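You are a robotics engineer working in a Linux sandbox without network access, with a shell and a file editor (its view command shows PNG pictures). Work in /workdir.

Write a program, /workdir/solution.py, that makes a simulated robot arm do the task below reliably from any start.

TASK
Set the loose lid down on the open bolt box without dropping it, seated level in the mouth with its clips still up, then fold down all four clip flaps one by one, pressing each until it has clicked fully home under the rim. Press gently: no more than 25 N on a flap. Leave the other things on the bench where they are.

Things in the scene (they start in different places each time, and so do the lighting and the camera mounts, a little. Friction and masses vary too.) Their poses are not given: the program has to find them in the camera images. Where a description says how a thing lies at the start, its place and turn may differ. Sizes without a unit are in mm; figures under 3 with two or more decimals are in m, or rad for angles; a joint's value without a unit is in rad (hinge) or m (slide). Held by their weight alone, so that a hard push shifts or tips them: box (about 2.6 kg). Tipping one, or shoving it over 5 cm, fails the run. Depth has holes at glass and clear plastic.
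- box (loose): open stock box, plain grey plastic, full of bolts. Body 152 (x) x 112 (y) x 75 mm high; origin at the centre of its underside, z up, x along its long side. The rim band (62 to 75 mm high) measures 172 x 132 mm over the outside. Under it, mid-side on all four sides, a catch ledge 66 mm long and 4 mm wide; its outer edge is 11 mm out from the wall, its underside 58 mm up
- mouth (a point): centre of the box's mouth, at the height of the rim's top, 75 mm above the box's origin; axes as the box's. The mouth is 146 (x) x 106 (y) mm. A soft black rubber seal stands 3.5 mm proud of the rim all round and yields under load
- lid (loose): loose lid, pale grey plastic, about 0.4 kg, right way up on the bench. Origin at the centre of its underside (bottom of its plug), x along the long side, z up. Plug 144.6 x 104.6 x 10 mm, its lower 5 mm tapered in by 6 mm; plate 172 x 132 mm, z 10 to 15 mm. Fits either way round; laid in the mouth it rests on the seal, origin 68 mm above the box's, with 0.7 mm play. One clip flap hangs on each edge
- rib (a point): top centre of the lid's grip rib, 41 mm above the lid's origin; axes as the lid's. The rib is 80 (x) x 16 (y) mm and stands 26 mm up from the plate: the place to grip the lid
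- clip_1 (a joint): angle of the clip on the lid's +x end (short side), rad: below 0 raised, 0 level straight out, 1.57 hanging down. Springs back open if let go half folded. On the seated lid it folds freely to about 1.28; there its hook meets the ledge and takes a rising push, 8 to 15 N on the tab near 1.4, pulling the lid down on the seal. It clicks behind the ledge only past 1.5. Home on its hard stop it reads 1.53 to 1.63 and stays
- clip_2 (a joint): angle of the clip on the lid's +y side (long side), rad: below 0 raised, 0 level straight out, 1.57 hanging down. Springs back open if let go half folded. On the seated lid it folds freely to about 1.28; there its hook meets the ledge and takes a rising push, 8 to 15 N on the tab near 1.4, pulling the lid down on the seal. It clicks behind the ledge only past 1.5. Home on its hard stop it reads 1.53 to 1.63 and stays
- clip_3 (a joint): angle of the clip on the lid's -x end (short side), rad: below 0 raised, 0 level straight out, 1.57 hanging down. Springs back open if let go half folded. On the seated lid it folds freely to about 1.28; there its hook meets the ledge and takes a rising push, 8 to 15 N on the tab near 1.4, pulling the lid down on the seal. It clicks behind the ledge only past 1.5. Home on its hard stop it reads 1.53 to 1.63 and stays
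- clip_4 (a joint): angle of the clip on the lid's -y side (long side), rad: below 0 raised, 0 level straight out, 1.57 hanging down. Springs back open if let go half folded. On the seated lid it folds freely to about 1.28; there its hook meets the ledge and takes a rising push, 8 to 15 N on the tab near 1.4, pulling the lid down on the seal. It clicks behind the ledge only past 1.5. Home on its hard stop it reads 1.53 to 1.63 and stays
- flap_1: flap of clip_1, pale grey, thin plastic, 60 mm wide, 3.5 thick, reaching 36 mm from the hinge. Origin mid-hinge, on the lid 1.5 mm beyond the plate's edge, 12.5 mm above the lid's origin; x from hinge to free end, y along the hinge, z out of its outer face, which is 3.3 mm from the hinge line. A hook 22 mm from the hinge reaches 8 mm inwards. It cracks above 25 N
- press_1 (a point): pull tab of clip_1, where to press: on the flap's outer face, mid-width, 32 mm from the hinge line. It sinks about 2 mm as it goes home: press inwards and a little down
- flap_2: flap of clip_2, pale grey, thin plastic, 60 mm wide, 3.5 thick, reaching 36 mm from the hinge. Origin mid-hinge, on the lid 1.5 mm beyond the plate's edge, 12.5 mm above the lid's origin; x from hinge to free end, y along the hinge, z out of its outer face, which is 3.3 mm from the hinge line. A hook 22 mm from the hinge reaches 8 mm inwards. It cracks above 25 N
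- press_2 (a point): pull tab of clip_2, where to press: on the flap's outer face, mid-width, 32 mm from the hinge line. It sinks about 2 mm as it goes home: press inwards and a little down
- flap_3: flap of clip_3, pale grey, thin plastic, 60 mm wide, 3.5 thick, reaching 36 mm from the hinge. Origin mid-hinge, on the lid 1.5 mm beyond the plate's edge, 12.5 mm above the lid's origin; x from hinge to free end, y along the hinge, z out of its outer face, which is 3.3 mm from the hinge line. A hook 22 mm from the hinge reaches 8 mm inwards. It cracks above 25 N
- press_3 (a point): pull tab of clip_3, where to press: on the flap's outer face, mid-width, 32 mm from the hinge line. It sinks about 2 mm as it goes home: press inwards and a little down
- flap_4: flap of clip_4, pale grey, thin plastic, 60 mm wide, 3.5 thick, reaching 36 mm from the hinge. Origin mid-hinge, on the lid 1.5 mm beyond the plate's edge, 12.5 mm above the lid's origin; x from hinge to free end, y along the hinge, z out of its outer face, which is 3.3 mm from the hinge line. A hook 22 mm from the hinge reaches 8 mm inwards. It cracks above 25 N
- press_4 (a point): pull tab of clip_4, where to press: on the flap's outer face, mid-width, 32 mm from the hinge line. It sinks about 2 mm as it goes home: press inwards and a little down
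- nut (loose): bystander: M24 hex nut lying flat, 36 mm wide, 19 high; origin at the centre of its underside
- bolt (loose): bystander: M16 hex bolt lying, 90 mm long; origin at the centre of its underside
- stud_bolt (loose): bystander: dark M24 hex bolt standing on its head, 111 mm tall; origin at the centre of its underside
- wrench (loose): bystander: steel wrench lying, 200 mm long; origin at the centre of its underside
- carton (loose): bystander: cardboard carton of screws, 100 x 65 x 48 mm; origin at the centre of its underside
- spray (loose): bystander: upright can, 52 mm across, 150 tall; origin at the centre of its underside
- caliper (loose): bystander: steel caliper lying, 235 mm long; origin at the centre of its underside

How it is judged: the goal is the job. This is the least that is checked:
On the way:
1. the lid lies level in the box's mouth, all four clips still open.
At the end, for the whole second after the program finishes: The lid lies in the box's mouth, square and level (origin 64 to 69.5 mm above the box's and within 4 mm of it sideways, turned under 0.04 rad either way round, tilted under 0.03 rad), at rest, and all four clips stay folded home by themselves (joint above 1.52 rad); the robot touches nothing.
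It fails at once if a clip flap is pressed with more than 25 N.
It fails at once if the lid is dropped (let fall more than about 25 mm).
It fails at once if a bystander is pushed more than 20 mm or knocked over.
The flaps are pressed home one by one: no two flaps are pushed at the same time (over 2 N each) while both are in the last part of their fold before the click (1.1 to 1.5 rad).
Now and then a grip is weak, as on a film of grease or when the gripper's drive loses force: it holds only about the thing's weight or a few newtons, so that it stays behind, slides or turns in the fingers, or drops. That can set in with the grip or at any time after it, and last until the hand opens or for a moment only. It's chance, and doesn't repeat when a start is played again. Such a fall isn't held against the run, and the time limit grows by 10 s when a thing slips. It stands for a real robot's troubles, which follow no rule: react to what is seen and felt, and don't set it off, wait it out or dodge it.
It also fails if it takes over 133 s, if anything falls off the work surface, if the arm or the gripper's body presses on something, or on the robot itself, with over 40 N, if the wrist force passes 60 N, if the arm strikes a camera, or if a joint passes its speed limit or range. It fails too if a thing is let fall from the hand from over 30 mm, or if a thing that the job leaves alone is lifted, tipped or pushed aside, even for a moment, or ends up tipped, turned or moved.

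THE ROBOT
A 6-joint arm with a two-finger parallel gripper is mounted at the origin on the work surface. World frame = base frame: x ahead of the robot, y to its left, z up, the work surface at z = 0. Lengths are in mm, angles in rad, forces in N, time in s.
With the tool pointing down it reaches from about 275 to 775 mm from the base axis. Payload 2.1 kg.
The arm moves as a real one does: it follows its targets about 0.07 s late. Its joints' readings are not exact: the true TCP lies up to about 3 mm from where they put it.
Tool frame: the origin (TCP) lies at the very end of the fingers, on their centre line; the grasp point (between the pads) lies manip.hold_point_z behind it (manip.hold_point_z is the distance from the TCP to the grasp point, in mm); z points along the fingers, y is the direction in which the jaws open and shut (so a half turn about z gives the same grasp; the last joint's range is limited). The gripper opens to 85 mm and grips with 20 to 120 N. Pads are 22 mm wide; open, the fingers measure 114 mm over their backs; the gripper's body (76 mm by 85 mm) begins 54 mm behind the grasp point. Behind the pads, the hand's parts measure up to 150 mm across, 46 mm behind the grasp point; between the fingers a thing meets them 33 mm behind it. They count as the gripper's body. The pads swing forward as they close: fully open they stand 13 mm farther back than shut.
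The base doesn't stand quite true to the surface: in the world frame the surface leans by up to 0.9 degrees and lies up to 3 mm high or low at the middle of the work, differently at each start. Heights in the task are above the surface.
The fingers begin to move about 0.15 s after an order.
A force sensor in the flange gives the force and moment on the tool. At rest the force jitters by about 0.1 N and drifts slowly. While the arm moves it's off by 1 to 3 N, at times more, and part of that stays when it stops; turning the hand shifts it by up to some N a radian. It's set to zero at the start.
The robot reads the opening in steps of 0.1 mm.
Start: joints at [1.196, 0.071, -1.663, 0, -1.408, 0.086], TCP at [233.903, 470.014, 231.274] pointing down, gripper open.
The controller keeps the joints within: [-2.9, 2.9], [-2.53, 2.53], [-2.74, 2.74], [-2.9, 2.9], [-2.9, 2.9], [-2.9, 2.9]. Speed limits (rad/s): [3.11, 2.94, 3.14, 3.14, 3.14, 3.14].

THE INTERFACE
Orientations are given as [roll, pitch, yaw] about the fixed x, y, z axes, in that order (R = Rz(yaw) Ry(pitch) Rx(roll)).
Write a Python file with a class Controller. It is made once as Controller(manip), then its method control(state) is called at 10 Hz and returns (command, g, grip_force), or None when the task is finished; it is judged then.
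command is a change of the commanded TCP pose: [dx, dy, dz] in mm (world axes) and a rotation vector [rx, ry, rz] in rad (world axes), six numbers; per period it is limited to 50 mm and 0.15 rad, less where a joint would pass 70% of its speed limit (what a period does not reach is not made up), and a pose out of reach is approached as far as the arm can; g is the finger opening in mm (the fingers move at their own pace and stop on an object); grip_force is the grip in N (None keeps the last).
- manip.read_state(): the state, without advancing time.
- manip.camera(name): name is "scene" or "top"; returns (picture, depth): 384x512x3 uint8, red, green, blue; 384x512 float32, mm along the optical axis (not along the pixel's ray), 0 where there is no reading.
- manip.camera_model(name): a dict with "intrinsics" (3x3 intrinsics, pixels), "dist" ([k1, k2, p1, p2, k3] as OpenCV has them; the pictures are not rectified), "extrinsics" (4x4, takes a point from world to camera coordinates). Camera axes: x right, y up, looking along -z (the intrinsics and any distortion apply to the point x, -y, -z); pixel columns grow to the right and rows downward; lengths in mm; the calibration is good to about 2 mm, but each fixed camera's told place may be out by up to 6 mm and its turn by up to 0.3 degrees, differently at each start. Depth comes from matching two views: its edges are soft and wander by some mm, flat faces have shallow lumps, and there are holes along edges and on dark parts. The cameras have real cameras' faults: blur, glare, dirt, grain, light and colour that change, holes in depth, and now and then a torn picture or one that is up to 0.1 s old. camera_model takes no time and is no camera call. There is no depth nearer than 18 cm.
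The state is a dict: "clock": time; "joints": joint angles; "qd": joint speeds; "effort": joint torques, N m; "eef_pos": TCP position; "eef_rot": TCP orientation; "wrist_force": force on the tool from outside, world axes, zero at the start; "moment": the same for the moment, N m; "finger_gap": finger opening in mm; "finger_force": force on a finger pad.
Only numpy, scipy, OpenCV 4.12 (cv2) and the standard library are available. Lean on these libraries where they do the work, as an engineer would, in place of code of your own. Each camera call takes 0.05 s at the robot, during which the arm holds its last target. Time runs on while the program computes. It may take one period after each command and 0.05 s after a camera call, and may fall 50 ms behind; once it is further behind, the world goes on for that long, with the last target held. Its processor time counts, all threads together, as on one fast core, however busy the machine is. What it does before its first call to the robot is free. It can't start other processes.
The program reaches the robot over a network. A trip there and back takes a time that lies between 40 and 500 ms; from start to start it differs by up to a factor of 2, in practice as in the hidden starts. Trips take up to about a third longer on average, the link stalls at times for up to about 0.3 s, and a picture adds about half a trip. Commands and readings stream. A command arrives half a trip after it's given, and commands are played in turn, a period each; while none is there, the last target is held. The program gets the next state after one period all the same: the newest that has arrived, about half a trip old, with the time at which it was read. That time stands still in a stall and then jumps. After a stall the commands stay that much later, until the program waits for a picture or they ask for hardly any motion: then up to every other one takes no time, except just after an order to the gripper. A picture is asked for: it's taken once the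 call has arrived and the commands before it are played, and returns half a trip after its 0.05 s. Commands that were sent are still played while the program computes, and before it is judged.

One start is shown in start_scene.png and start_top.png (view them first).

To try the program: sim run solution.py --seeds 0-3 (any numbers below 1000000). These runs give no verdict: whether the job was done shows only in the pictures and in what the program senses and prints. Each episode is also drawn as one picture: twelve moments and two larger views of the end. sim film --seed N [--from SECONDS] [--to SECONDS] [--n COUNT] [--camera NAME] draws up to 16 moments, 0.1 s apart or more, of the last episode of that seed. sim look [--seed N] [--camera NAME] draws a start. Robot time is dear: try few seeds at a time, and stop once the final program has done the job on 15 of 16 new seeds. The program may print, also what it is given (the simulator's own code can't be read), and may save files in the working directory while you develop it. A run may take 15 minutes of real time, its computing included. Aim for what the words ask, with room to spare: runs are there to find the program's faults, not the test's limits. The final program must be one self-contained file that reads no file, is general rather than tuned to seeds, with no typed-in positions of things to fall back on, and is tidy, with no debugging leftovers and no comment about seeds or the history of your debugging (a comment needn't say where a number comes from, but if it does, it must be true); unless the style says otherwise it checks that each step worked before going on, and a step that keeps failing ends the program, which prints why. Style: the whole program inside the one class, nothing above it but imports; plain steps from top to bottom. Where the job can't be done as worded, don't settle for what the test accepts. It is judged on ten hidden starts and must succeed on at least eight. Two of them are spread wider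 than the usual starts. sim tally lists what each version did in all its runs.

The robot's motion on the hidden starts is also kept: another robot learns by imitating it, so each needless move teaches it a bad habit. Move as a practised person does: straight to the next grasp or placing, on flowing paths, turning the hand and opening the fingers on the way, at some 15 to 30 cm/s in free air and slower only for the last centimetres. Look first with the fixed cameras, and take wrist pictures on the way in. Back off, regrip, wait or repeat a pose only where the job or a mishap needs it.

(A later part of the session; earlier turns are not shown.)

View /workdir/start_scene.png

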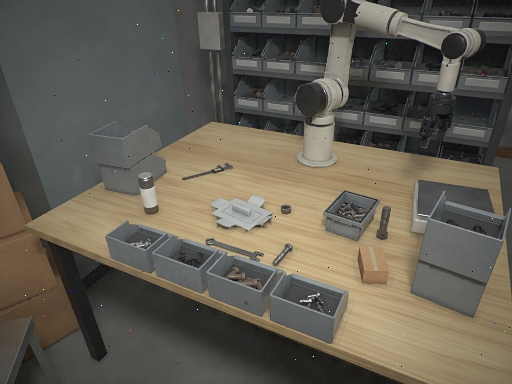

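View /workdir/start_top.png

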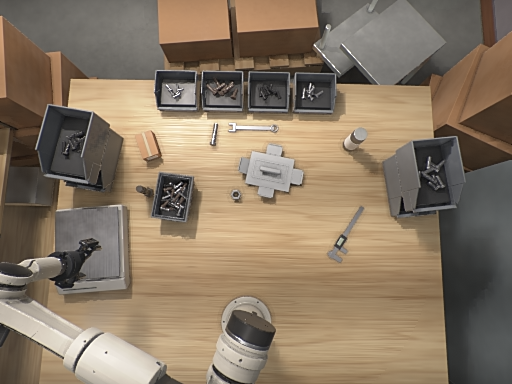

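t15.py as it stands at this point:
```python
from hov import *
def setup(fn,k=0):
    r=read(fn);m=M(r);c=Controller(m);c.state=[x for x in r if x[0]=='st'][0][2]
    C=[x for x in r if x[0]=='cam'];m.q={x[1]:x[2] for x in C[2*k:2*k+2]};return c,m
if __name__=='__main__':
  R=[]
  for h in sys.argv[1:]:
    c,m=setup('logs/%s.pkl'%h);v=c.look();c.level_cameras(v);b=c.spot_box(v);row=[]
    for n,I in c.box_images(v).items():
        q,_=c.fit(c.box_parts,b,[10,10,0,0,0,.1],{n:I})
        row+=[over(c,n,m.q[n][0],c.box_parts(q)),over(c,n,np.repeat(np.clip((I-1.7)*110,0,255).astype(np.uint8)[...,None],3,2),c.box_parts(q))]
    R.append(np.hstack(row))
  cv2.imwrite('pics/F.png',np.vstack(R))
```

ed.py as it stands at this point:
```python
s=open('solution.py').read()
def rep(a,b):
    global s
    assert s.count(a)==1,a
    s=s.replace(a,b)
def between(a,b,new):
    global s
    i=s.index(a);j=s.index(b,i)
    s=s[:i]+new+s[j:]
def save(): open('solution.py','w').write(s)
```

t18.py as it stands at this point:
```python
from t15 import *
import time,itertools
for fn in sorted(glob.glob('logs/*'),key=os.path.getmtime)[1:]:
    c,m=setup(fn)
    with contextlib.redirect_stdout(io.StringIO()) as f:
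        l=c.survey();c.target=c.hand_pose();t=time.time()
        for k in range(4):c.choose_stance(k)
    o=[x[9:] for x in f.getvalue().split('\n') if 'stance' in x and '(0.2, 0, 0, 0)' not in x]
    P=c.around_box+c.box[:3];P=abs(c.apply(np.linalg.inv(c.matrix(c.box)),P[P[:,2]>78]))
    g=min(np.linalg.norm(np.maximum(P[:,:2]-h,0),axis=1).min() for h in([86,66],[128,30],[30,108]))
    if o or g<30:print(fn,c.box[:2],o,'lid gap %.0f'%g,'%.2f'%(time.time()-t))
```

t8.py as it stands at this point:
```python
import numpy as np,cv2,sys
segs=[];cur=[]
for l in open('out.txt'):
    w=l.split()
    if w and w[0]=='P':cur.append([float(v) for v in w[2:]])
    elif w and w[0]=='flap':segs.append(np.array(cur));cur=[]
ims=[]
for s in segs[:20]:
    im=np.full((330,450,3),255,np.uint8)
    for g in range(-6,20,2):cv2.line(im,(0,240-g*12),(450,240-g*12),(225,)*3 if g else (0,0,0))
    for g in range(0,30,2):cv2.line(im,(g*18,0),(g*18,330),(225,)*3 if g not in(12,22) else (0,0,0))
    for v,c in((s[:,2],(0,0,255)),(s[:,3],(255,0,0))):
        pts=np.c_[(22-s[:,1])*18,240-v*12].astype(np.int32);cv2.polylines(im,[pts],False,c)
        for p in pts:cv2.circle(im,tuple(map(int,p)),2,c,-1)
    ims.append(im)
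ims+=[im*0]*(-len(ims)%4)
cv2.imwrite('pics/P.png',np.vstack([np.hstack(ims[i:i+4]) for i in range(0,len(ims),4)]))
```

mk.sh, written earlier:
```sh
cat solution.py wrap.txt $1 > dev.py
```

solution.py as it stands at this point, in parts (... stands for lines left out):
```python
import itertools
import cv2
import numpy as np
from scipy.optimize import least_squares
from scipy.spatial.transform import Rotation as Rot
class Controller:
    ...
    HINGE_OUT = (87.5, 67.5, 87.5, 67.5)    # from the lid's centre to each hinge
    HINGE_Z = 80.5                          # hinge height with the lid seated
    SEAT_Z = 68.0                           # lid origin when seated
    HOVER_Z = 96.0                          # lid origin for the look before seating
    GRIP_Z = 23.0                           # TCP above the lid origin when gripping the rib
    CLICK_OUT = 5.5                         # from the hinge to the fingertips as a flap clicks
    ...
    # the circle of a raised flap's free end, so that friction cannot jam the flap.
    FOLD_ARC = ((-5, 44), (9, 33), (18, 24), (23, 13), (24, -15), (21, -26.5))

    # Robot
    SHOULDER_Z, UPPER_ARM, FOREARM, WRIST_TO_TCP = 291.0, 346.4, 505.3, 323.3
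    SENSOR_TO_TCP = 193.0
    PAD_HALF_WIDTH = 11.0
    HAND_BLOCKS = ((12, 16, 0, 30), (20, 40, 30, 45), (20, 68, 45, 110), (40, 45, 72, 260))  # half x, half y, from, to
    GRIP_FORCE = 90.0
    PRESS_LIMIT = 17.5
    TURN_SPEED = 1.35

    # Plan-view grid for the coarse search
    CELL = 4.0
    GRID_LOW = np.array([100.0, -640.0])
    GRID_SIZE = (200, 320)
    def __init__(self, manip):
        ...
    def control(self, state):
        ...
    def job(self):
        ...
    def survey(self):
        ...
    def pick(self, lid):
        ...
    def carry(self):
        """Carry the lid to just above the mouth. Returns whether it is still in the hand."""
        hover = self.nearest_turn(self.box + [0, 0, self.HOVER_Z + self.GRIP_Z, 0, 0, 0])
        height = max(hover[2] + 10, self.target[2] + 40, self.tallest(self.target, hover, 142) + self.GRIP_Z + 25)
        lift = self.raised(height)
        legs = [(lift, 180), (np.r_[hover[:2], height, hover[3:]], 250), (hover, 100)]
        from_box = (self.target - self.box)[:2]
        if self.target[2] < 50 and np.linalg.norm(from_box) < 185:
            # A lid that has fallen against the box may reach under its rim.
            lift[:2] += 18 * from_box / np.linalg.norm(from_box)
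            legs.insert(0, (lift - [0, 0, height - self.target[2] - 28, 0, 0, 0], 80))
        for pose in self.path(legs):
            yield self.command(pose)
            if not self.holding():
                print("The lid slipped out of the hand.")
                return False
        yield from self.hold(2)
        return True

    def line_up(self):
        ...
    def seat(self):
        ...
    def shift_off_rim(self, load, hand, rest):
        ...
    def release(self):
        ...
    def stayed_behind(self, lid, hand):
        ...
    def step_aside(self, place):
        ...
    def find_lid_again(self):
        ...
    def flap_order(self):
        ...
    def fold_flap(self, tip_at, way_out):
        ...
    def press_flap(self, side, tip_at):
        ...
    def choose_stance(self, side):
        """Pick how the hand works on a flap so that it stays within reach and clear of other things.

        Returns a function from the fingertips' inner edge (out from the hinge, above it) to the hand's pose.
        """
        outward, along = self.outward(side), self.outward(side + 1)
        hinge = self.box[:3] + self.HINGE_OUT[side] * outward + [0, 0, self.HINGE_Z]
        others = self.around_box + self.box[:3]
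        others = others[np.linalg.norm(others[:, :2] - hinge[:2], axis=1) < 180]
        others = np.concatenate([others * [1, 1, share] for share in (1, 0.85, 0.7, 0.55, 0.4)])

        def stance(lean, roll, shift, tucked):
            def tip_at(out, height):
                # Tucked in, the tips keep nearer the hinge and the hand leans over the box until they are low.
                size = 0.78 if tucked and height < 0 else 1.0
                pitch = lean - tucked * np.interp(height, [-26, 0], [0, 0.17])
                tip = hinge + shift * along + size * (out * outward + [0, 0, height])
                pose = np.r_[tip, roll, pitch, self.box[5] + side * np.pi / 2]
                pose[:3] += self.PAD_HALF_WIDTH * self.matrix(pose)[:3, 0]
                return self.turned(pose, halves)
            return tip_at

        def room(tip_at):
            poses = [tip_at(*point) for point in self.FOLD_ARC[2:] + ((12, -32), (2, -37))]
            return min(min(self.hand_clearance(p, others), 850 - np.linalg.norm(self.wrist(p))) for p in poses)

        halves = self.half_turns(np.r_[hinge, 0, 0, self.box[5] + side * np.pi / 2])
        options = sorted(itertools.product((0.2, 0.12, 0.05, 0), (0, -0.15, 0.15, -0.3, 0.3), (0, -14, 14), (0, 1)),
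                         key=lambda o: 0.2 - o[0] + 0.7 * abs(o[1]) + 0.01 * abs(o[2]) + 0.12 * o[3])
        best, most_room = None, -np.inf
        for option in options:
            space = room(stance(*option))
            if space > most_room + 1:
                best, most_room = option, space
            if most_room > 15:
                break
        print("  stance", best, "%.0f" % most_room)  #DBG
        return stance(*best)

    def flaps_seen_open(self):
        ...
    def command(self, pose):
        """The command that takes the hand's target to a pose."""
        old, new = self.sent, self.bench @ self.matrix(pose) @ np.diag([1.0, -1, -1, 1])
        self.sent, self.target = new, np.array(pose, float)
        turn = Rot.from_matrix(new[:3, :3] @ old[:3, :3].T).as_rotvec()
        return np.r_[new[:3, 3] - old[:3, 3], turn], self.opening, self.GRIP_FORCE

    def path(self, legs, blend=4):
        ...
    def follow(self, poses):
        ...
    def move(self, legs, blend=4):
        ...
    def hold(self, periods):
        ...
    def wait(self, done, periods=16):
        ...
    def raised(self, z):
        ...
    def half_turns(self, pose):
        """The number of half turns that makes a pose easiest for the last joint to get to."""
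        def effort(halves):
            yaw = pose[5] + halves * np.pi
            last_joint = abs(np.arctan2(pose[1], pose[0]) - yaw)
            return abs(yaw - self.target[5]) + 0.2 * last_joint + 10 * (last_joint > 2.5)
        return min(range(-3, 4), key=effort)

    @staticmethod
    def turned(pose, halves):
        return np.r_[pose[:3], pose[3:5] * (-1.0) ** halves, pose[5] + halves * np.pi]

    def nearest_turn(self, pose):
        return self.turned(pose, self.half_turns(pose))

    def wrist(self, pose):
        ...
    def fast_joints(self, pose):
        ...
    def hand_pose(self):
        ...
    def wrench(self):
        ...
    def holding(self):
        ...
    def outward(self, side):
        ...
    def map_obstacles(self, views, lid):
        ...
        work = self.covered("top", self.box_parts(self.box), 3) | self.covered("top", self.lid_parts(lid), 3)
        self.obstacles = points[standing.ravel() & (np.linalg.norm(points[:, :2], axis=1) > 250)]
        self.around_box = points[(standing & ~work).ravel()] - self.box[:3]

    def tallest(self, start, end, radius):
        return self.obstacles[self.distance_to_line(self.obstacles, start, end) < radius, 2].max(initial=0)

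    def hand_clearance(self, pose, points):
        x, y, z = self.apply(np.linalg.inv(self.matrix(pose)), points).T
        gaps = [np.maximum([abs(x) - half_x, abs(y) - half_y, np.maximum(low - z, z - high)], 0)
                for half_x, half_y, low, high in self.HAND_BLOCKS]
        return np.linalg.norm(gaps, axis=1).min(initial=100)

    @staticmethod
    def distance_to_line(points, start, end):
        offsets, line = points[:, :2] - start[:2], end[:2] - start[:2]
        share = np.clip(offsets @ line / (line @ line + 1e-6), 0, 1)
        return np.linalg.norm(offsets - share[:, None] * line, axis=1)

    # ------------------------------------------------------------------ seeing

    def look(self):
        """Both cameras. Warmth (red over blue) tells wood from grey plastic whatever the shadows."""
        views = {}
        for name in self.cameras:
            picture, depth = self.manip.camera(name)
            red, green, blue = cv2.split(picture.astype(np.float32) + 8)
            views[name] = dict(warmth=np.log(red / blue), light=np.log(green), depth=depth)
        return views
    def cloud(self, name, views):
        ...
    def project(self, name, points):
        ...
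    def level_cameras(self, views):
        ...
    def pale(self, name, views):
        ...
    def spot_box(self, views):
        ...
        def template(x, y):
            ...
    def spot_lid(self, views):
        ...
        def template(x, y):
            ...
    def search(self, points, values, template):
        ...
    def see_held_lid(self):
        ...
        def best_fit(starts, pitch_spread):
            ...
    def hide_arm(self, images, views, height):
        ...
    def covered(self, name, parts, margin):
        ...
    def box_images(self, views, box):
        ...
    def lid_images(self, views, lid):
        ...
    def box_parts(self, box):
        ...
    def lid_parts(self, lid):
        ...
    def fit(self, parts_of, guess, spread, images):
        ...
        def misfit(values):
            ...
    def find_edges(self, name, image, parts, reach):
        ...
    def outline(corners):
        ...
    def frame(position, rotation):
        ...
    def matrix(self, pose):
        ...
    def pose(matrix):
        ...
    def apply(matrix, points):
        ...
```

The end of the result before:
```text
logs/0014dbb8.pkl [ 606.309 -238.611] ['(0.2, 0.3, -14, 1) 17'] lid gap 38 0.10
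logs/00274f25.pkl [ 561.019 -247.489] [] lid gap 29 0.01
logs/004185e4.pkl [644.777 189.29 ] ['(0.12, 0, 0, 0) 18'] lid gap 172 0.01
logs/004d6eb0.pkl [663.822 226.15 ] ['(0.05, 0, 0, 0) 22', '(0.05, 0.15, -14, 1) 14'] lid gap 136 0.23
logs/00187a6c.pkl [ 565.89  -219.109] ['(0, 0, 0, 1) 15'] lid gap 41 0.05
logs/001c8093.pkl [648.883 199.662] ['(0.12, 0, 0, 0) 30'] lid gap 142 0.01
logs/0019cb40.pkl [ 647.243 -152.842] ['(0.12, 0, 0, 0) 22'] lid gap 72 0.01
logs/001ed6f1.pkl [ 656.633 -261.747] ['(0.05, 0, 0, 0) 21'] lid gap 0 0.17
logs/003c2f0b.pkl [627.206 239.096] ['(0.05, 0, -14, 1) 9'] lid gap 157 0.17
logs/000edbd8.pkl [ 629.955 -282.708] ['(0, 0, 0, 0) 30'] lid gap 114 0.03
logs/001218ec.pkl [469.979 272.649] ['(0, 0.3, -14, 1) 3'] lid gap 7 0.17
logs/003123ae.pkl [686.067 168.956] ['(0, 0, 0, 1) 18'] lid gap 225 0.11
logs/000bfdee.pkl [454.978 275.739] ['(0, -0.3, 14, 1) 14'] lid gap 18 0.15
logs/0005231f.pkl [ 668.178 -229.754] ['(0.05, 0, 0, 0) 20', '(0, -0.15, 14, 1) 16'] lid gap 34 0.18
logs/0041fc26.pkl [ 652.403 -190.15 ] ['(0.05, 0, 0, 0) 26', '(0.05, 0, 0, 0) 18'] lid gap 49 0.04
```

```bash
cd /workdir; cat > t19.py <<'E'
from t15 import *
R=[]
for h in ('001ed6f1','001218ec','003c2f0b','0005231f'):
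    c,m=setup('logs/%s.pkl'%h)
    with contextlib.redirect_stdout(io.StringIO()):c.survey()
    P=c.apply(np.linalg.inv(c.matrix(c.box)),c.around_box+c.box[:3]);a=np.zeros((440,440,3),np.uint8)
    for hx,hy in([86,66],[124,30],[30,104]):cv2.rectangle(a,(220-hy,220-hx),(220+hy,220+hx),(255,255,255))
    for p in P[np.argsort(P[:,2])]:cv2.circle(a,(int(220-p[1]),int(220-p[0])),1,cv2.applyColorMap(np.uint8([[min(p[2]*1.6,255)]]),cv2.COLORMAP_TURBO)[0,0].tolist(),-1)
    z={'001218ec':111,'003c2f0b':48}.get(h,150)
    X,Y=np.meshgrid(np.arange(220,-220,-1.),np.arange(220,-220,-1.),indexing='ij');o=[a]
    for zz in (z,0):
        b=cv2.remap(m.q['top'][0][...,::-1],c.project('top',c.apply(c.matrix(c.box),np.stack([X,Y,X*0+zz],-1))).astype(np.float32),None,cv2.INTER_CUBIC)
        for hx,hy in([86,66],[124,30],[30,104]):cv2.rectangle(b,(220-hy,220-hx),(220+hy,220+hx),(0,0,255))
        o.append(b)
    R.append(np.vstack(o))
cv2.imwrite('pics/F.png',np.hstack(R))
E
python3 t19.py
```

View /workdir/pics/F.png

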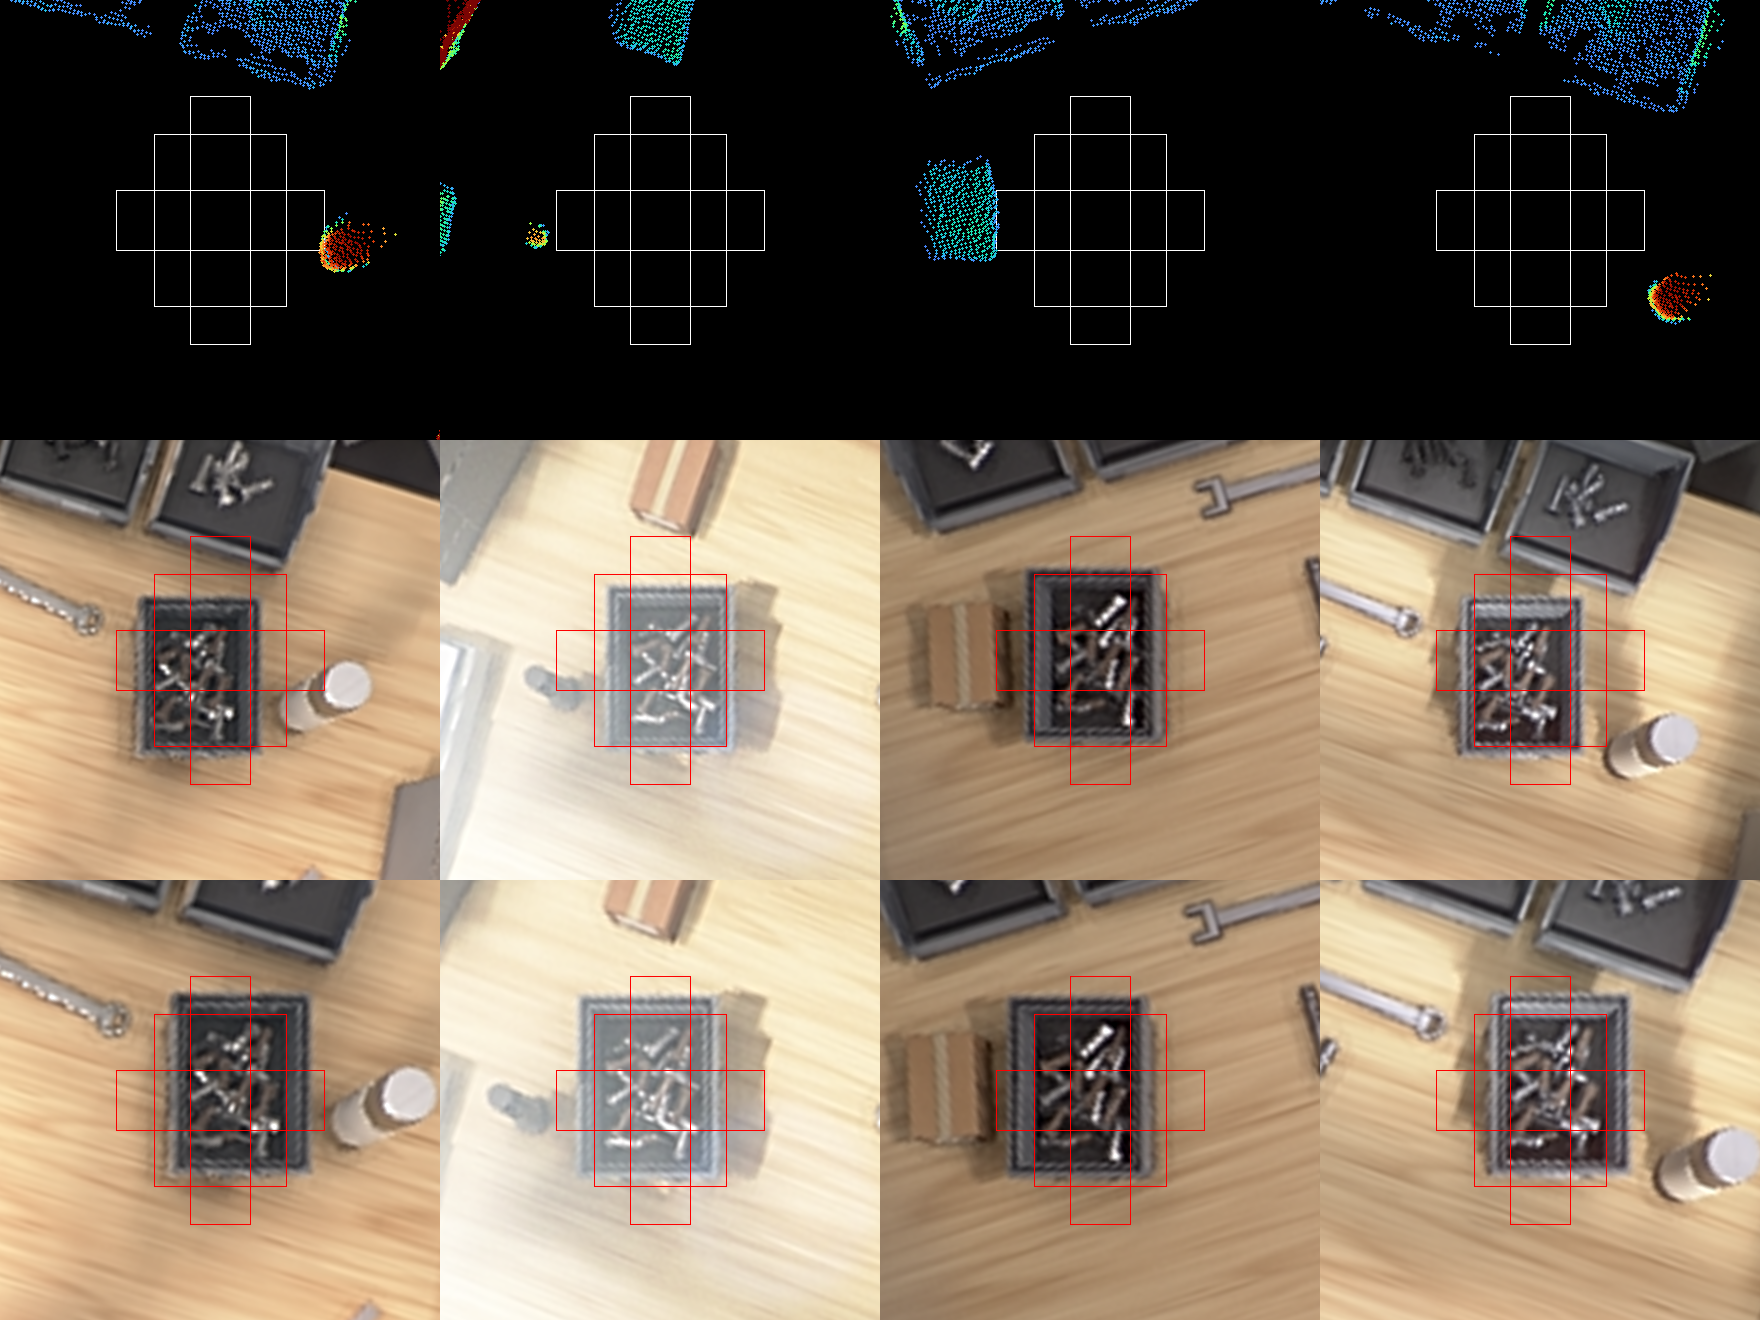

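```bash
cd /workdir; python3 - <<'E'
from ed import *
between("    HAND_BLOCKS","    GRIP_FORCE","""    # The hand with its fingers shut, as blocks of (half x, half y, from, to) up from the TCP
    HAND_BLOCKS = ((11, 12, 0, 22), (14, 26, 22, 35), (20, 36, 35, 73), (16, 52, 45, 62), (16, 67, 62, 110),
                   (39, 44, 72, 260))
""")
between("    def hand_clearance(","    @staticmethod\n    def distance_to_line",'''    def hand_clearance(self, pose, points):
        """Distance from the shut hand to the nearest point, negative if one is inside it."""
        x, y, z = self.apply(np.linalg.inv(self.matrix(pose)), points).T
        gaps = np.array([[abs(x) - half_x, abs(y) - half_y, np.maximum(low - z, z - high)]
                         for half_x, half_y, low, high in self.HAND_BLOCKS])
        return (np.linalg.norm(np.maximum(gaps, 0), axis=1) + np.minimum(gaps.max(axis=1), 0)).min(initial=100)

    def room_for_flaps(self):
        """A small shift that keeps the hovering lid's flaps off anything tall beside the box."""
        tall = self.around_box[self.around_box[:, 2] > self.HOVER_Z]
        shift = np.zeros(3)
        for side in range(4):
            out = tall[abs(tall @ self.outward(side + 1)) < 45] @ self.outward(side) - self.HINGE_OUT[side]
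            shift -= self.outward(side) * np.clip(52 - out[out > 0].min(initial=52), 0, 15)
        return shift

''')
rep("        height = max(hover[2] + 10","        hover[:3] += self.room_for_flaps()\n        height = max(hover[2] + 10")
rep("(0, -14, 14)","(0, -17, 17)")
rep("0.01 * abs(o[2])","0.008 * abs(o[2])")
rep("others = np.concatenate([others * [1, 1, share] for share in (1, 0.85, 0.7, 0.55, 0.4)])","others = np.concatenate([others * [1, 1, share] for share in (1, 0.85, 0.7, 0.55, 0.4)])\n        others = others[others[:, 2] > 25]")
rep("axis=1) < 180]","axis=1) < 140]")
save()
E
python3 t18.py; sh mk.sh; for s in 103 104 116 120; do sim run dev.py --seeds $s > o$s.txt & done; wait; cat o103.txt o104.txt o116.txt o120.txt > out.txt; grep -v '  [PS] ' out.txt; python3 t8.py
```

View /workdir/pics/P.png

```text
logs/0014dbb8.pkl [ 606.309 -238.611] ['(0.2, 0.3, -17, 0) 16'] lid gap 38 0.07
logs/00274f25.pkl [ 561.019 -247.489] [] lid gap 29 0.01
logs/004185e4.pkl [644.777 189.29 ] ['(0.12, 0, 0, 0) 18'] lid gap 172 0.01
logs/004d6eb0.pkl [663.822 226.15 ] ['(0.05, 0, 0, 0) 22', '(0.2, 0, -17, 1) 15'] lid gap 136 0.05
logs/00187a6c.pkl [ 565.89  -219.109] ['(0.2, -0.3, 0, 0) 15'] lid gap 41 0.02
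logs/001c8093.pkl [648.883 199.662] ['(0.12, 0, 0, 0) 30'] lid gap 142 0.01
logs/0019cb40.pkl [ 647.243 -152.842] ['(0.12, 0, 0, 0) 22'] lid gap 72 0.01
logs/001ed6f1.pkl [ 656.633 -261.747] ['(0.05, 0, 0, 0) 21', '(0, -0.15, 17, 1) -5'] lid gap 0 0.15
logs/003c2f0b.pkl [627.206 239.096] ['(0, 0, -17, 1) 10'] lid gap 157 0.15
logs/000edbd8.pkl [ 629.955 -282.708] ['(0, 0, 0, 0) 30'] lid gap 114 0.02
logs/001218ec.pkl [469.979 272.649] ['(0, 0.3, -17, 1) 7'] lid gap 7 0.11
logs/003123ae.pkl [686.067 168.956] ['(0, 0, 0, 1) 19'] lid gap 225 0.06
logs/000bfdee.pkl [454.978 275.739] ['(0.2, -0.3, 17, 0) 22'] lid gap 18 0.05
logs/0005231f.pkl [ 668.178 -229.754] ['(0.05, 0, 0, 0) 20', '(0, -0.15, 17, 0) 20'] lid gap 34 0.10
logs/0041fc26.pkl [ 652.403 -190.15 ] ['(0.05, 0, 0, 0) 26', '(0.05, 0, 0, 0) 19'] lid gap 49 0.03
seed 103: ran (83.74 s, 0.61 s of it while the program computed)
  peaks (forces smoothed over 0.04 s; joint_speed as a share of its limit): {'wrist_N': 15.25, 'joint_speed': 0.48}
  printed:
    log logs/001ed6f1.pkl
      survey [ 655.243 -258.905    0.       0.       0.       0.29 ] [529.408 272.468   0.      0.      0.      0.42 ] [ 2.78  -5.683 -0.005] [-2.334 -6.516  0.   ] [1.    1.    1.    0.831]
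      held [ 1.403  4.789  1.618  0.     0.    -0.001] [-0.117 -0.338 -0.186 -0.323] 0.9343065693430657
      seat [-0.88   0.898 14.47 ] 0.6975905243635196 [0.806 0.596] 30
      stance (0.2, 0, 0, 0) 63
      flap 2 click 5.401609495389162 end 2.4 1.4 peak 5.1 True
      stance (0, -0.15, 17, 1) -5
      flap 3 click 2.026272384685187 end 0.4 -0.7 peak 6.7 True
      stance (0.05, 0, 0, 0) 21
      flap 0 click 5.332542118723828 end 2.0 0.6 peak 6.1 True
      stance (0.2, 0, 0, 0) 100
      flap 1 click 3.4074046313203366 end 0.6 -0.5 peak 5.2 True
      open [ 0  0  3 59]
      stance (0, -0.15, 17, 1) -5
      flap 3 click None end -4.8 -9.6 peak 15.0 False
    A flap was not felt to click home.
      open [ 0  1  4 58]
      stance (0, -0.15, 17, 1) -5
      flap 3 click None end -7.6 -12.1 peak 9.9 False
    A flap was not felt to click home.
      open [ 0 22  6 58]
    Stopped: a flap did not stay home in three presses
seed 103 drawn, picture: /workdir/pics/film_71_103.png
1 run
seed 104: ran (43.44 s, 0.44 s of it while the program computed)
  peaks (forces smoothed over 0.04 s; joint_speed as a share of its limit): {'wrist_N': 11.12, 'joint_speed': 0.46}
  printed:
    log logs/003c2f0b.pkl
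      survey [622.233 235.808   0.      0.      0.     -0.298] [ 533.03  -242.824    0.       0.       0.      -0.235] [ 9.945  6.575 -0.   ] [ 5.829  5.582 -0.005] [1.    0.983 1.    1.   ]
      held [ 1.335 -0.001 -0.001  0.     0.    -0.008] [-0.083 -0.592 -0.242 -0.123] 1.0
      seat [-0.158 -0.07  11.326] 2.5819233117272375 [0.419 0.412] 24
      stance (0.2, 0, 0, 0) 90
      flap 2 click 4.140682468812808 end 0.2 -0.9 peak 4.2 True
      stance (0.2, 0, 0, 0) 100
      flap 3 click 6.010621752522863 end 2.3 1.2 peak 6.0 True
      stance (0.12, 0, 0, 0) 36
      flap 0 click 6.079464748706471 end 2.7 1.1 peak 6.1 True
      stance (0.05, 0, -17, 1) 9
      flap 1 click 2.8593683647092902 end 1.5 0.3 peak 7.2 True
      open [0 1 0 2]
    Done: the lid is seated and its four flaps are home.
seed 104 drawn, picture: /workdir/pics/film_70_104.png
1 run
seed 116: ran (41.59 s, 0.35 s of it while the program computed)
  peaks (forces smoothed over 0.04 s; joint_speed as a share of its limit): {'wrist_N': 14.01, 'joint_speed': 0.47}
  printed:
    log logs/001218ec.pkl
      survey [471.519 275.373   0.      0.      0.      0.36 ] [488.578 -98.346   0.      0.      0.      0.609] [-3.081 -5.446  0.01 ] [-5.118 -2.624  0.001] [0.905 0.98  1.    1.   ]
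      held [ 0.174  2.819  0.469  0.     0.    -0.005] [-0.284 -0.35  -0.493  0.046] 0.8390804597701149
      seat [-1.858  0.442 13.948] 0.3032308889826538 [ 0.427 -0.225] 31
      stance (0.2, 0, 0, 0) 90
      flap 2 click 4.303163321431377 end 0.5 -0.4 peak 3.9 True
      stance (0.2, 0, 0, 0) 100
      flap 3 click 7.554350638188127 end 3.4 2.5 peak 4.1 True
      stance (0.2, 0, 0, 0) 27
      flap 0 click 5.416823329348982 end 2.2 0.6 peak 4.5 True
      stance (0, 0.3, -17, 1) 7
      flap 1 click 5.819467082505973 end 4.4 4.1 peak 5.9 True
      open [0 0 6 0]
    Done: the lid is seated and its four flaps are home.
seed 116 drawn, picture: /workdir/pics/film_72_116.png
1 run
seed 120: ran (41.98 s, 0.32 s of it while the program computed)
  peaks (forces smoothed over 0.04 s; joint_speed as a share of its limit): {'wrist_N': 14.45, 'joint_speed': 0.46}
  printed:
    log logs/003123ae.pkl
      survey [686.392 167.9     0.      0.      0.      0.12 ] [598.24  -53.821   0.      0.      0.      0.883] [-0.65   2.111 -0.005] [-4.598 -1.394 -0.002] [0.979 0.778 1.    0.945]
      held [ 3.711 -3.116  2.564  0.     0.    -0.01 ] [-0.295 -0.373 -0.072 -0.57 ] 0.9386503067484663
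      seat [-1.084 -0.326 15.912] 1.8094991894428603 [0.564 0.146] 27
      stance (0.2, 0, 0, 0) 100
      flap 2 click 3.0954621394221107 end -0.0 -1.2 peak 4.7 True
      stance (0.2, 0, 0, 0) 79
      flap 3 click 5.057710288625411 end 2.2 1.0 peak 6.5 True
      stance (0, 0, 0, 1) 19
      flap 0 click 2.5811785839724655 end 0.7 -0.4 peak 7.6 True
      stance (0.2, 0, 0, 0) 65
      flap 1 click 4.507239115491454 end 1.7 0.4 peak 5.8 True
      open [ 0  0 11  0]
    Done: the lid is seated and its four flaps are home.
seed 120 drawn, picture: /workdir/pics/film_69_120.png
1 run
```

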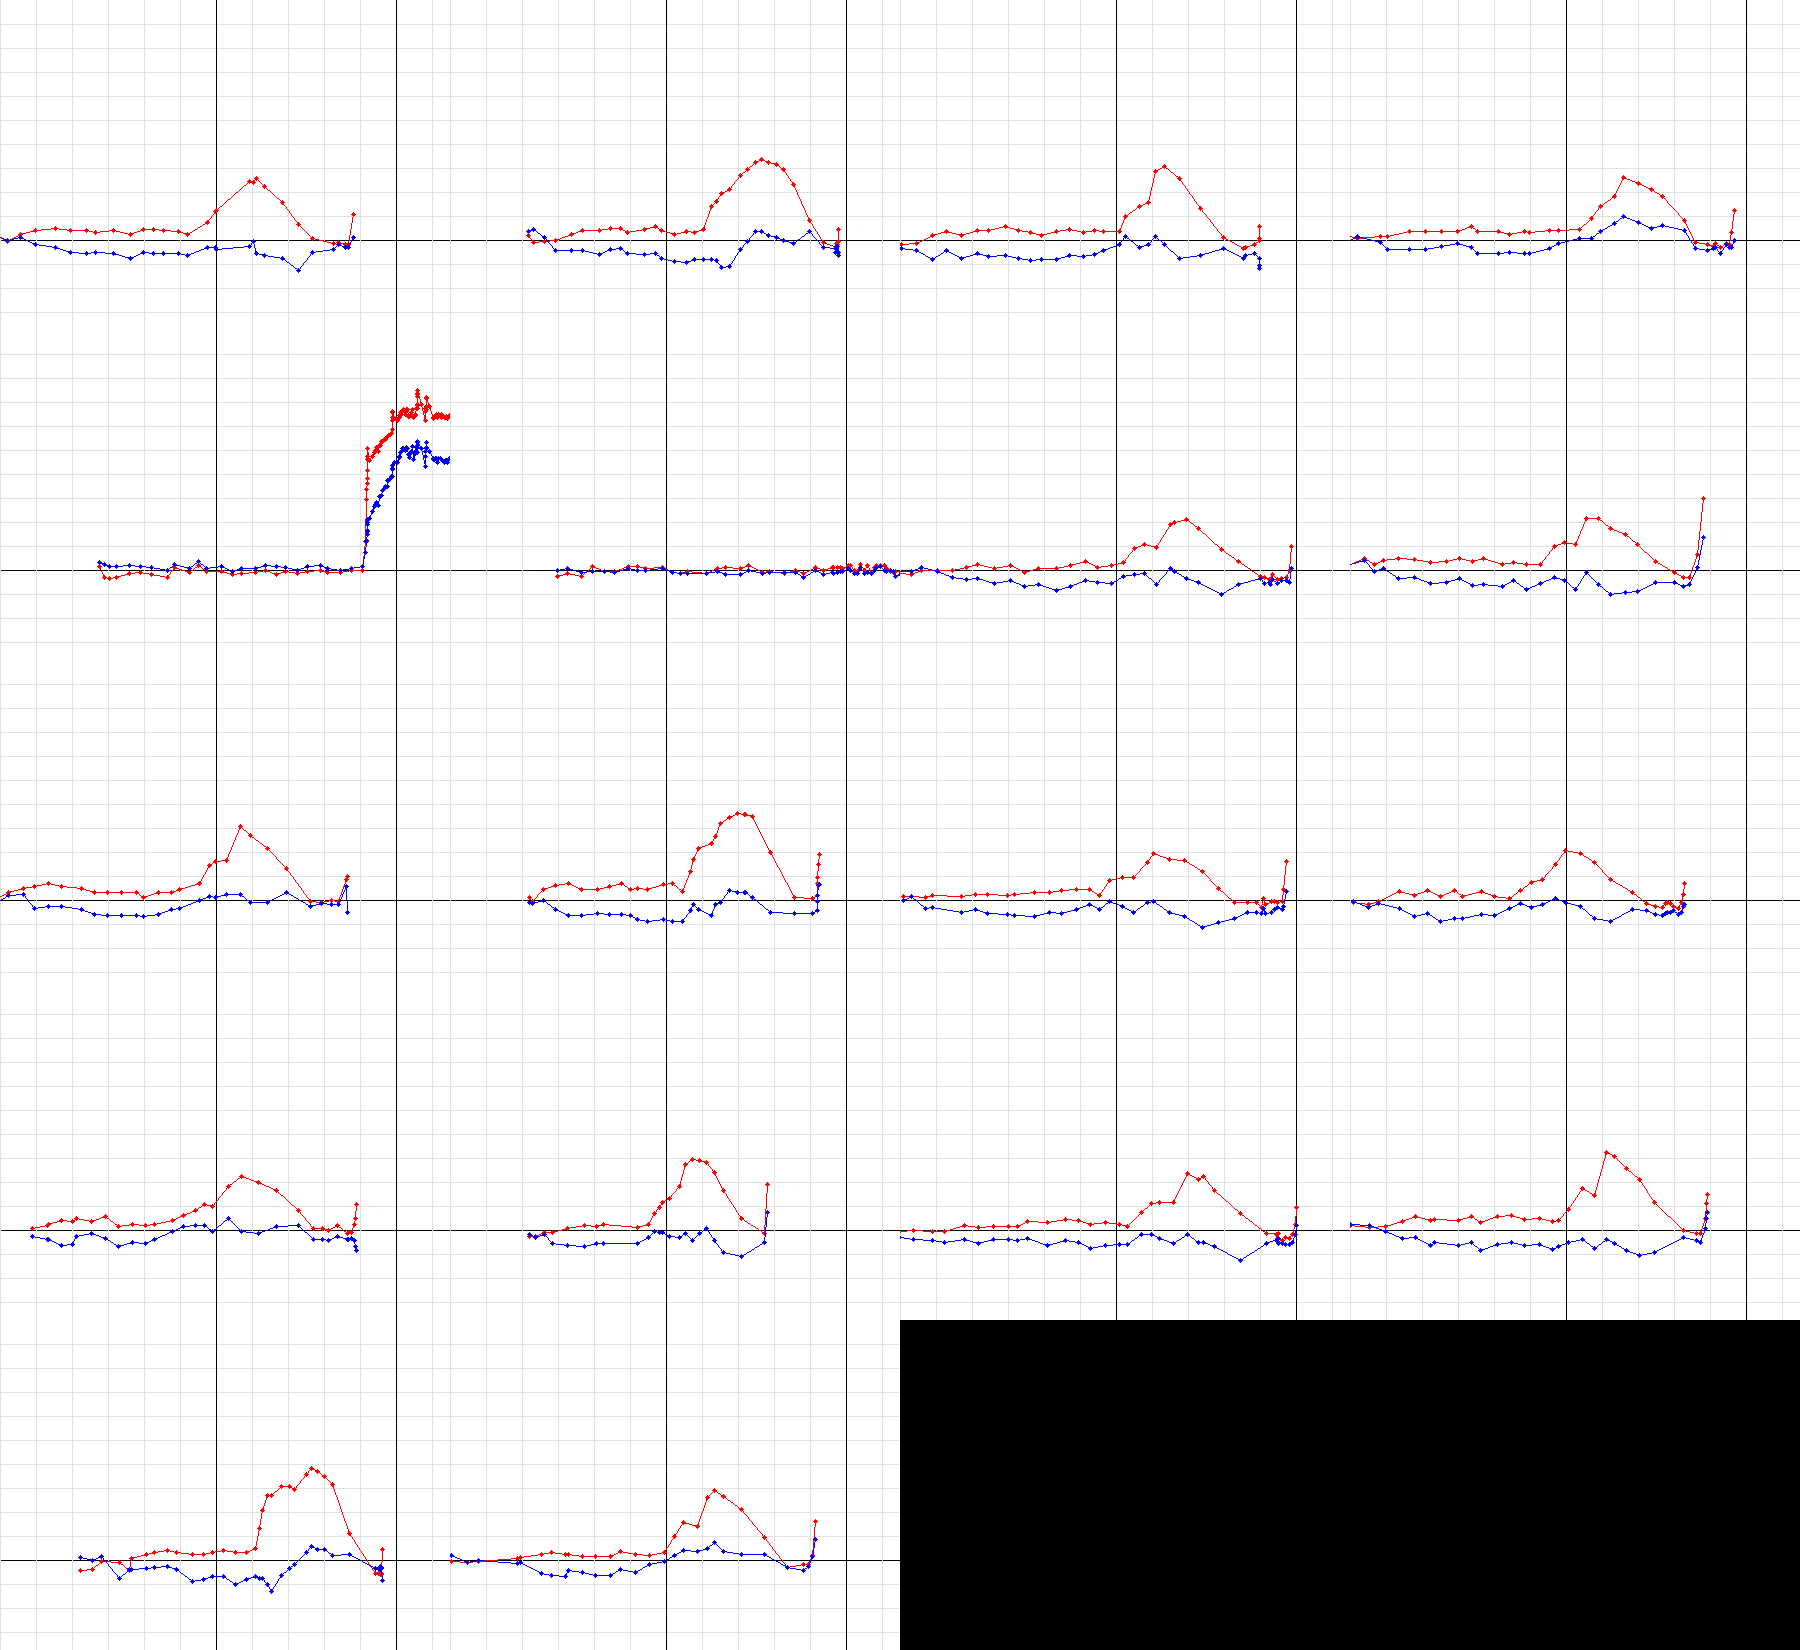

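```bash
cd /workdir; cat > by.py <<'E'
from t15 import *
R=[]
for fn in sys.argv[1:]:
    c,m=setup(fn)
    with contextlib.redirect_stdout(io.StringIO()):c.survey()
    C=[x for x in read(fn) if x[0]=='cam'];row=[]
    for n,a,b in(('top',C[0],C[-2]),('scene',C[1],C[-1])):
        o=np.clip(c.project(n,c.box[None,:3]+[0,0,60])[0].astype(int)-[75,60],0,[362,264])
        A,B=[x[2][0][o[1]:o[1]+120,o[0]:o[0]+150] for x in(a,b)];g=[cv2.cvtColor(x,cv2.COLOR_RGB2GRAY) for x in (A,B)]
        for x in (B[...,::-1],np.dstack([g[0],g[0],g[1]])):row.append(cv2.resize(x,None,fx=3,fy=3,interpolation=cv2.INTER_CUBIC))
    R.append(np.hstack(row))
cv2.imwrite('pics/F.png',np.vstack(R))
E
python3 by.py $(grep -o 'logs/.*pkl' out.txt)
```

View /workdir/pics/F.png

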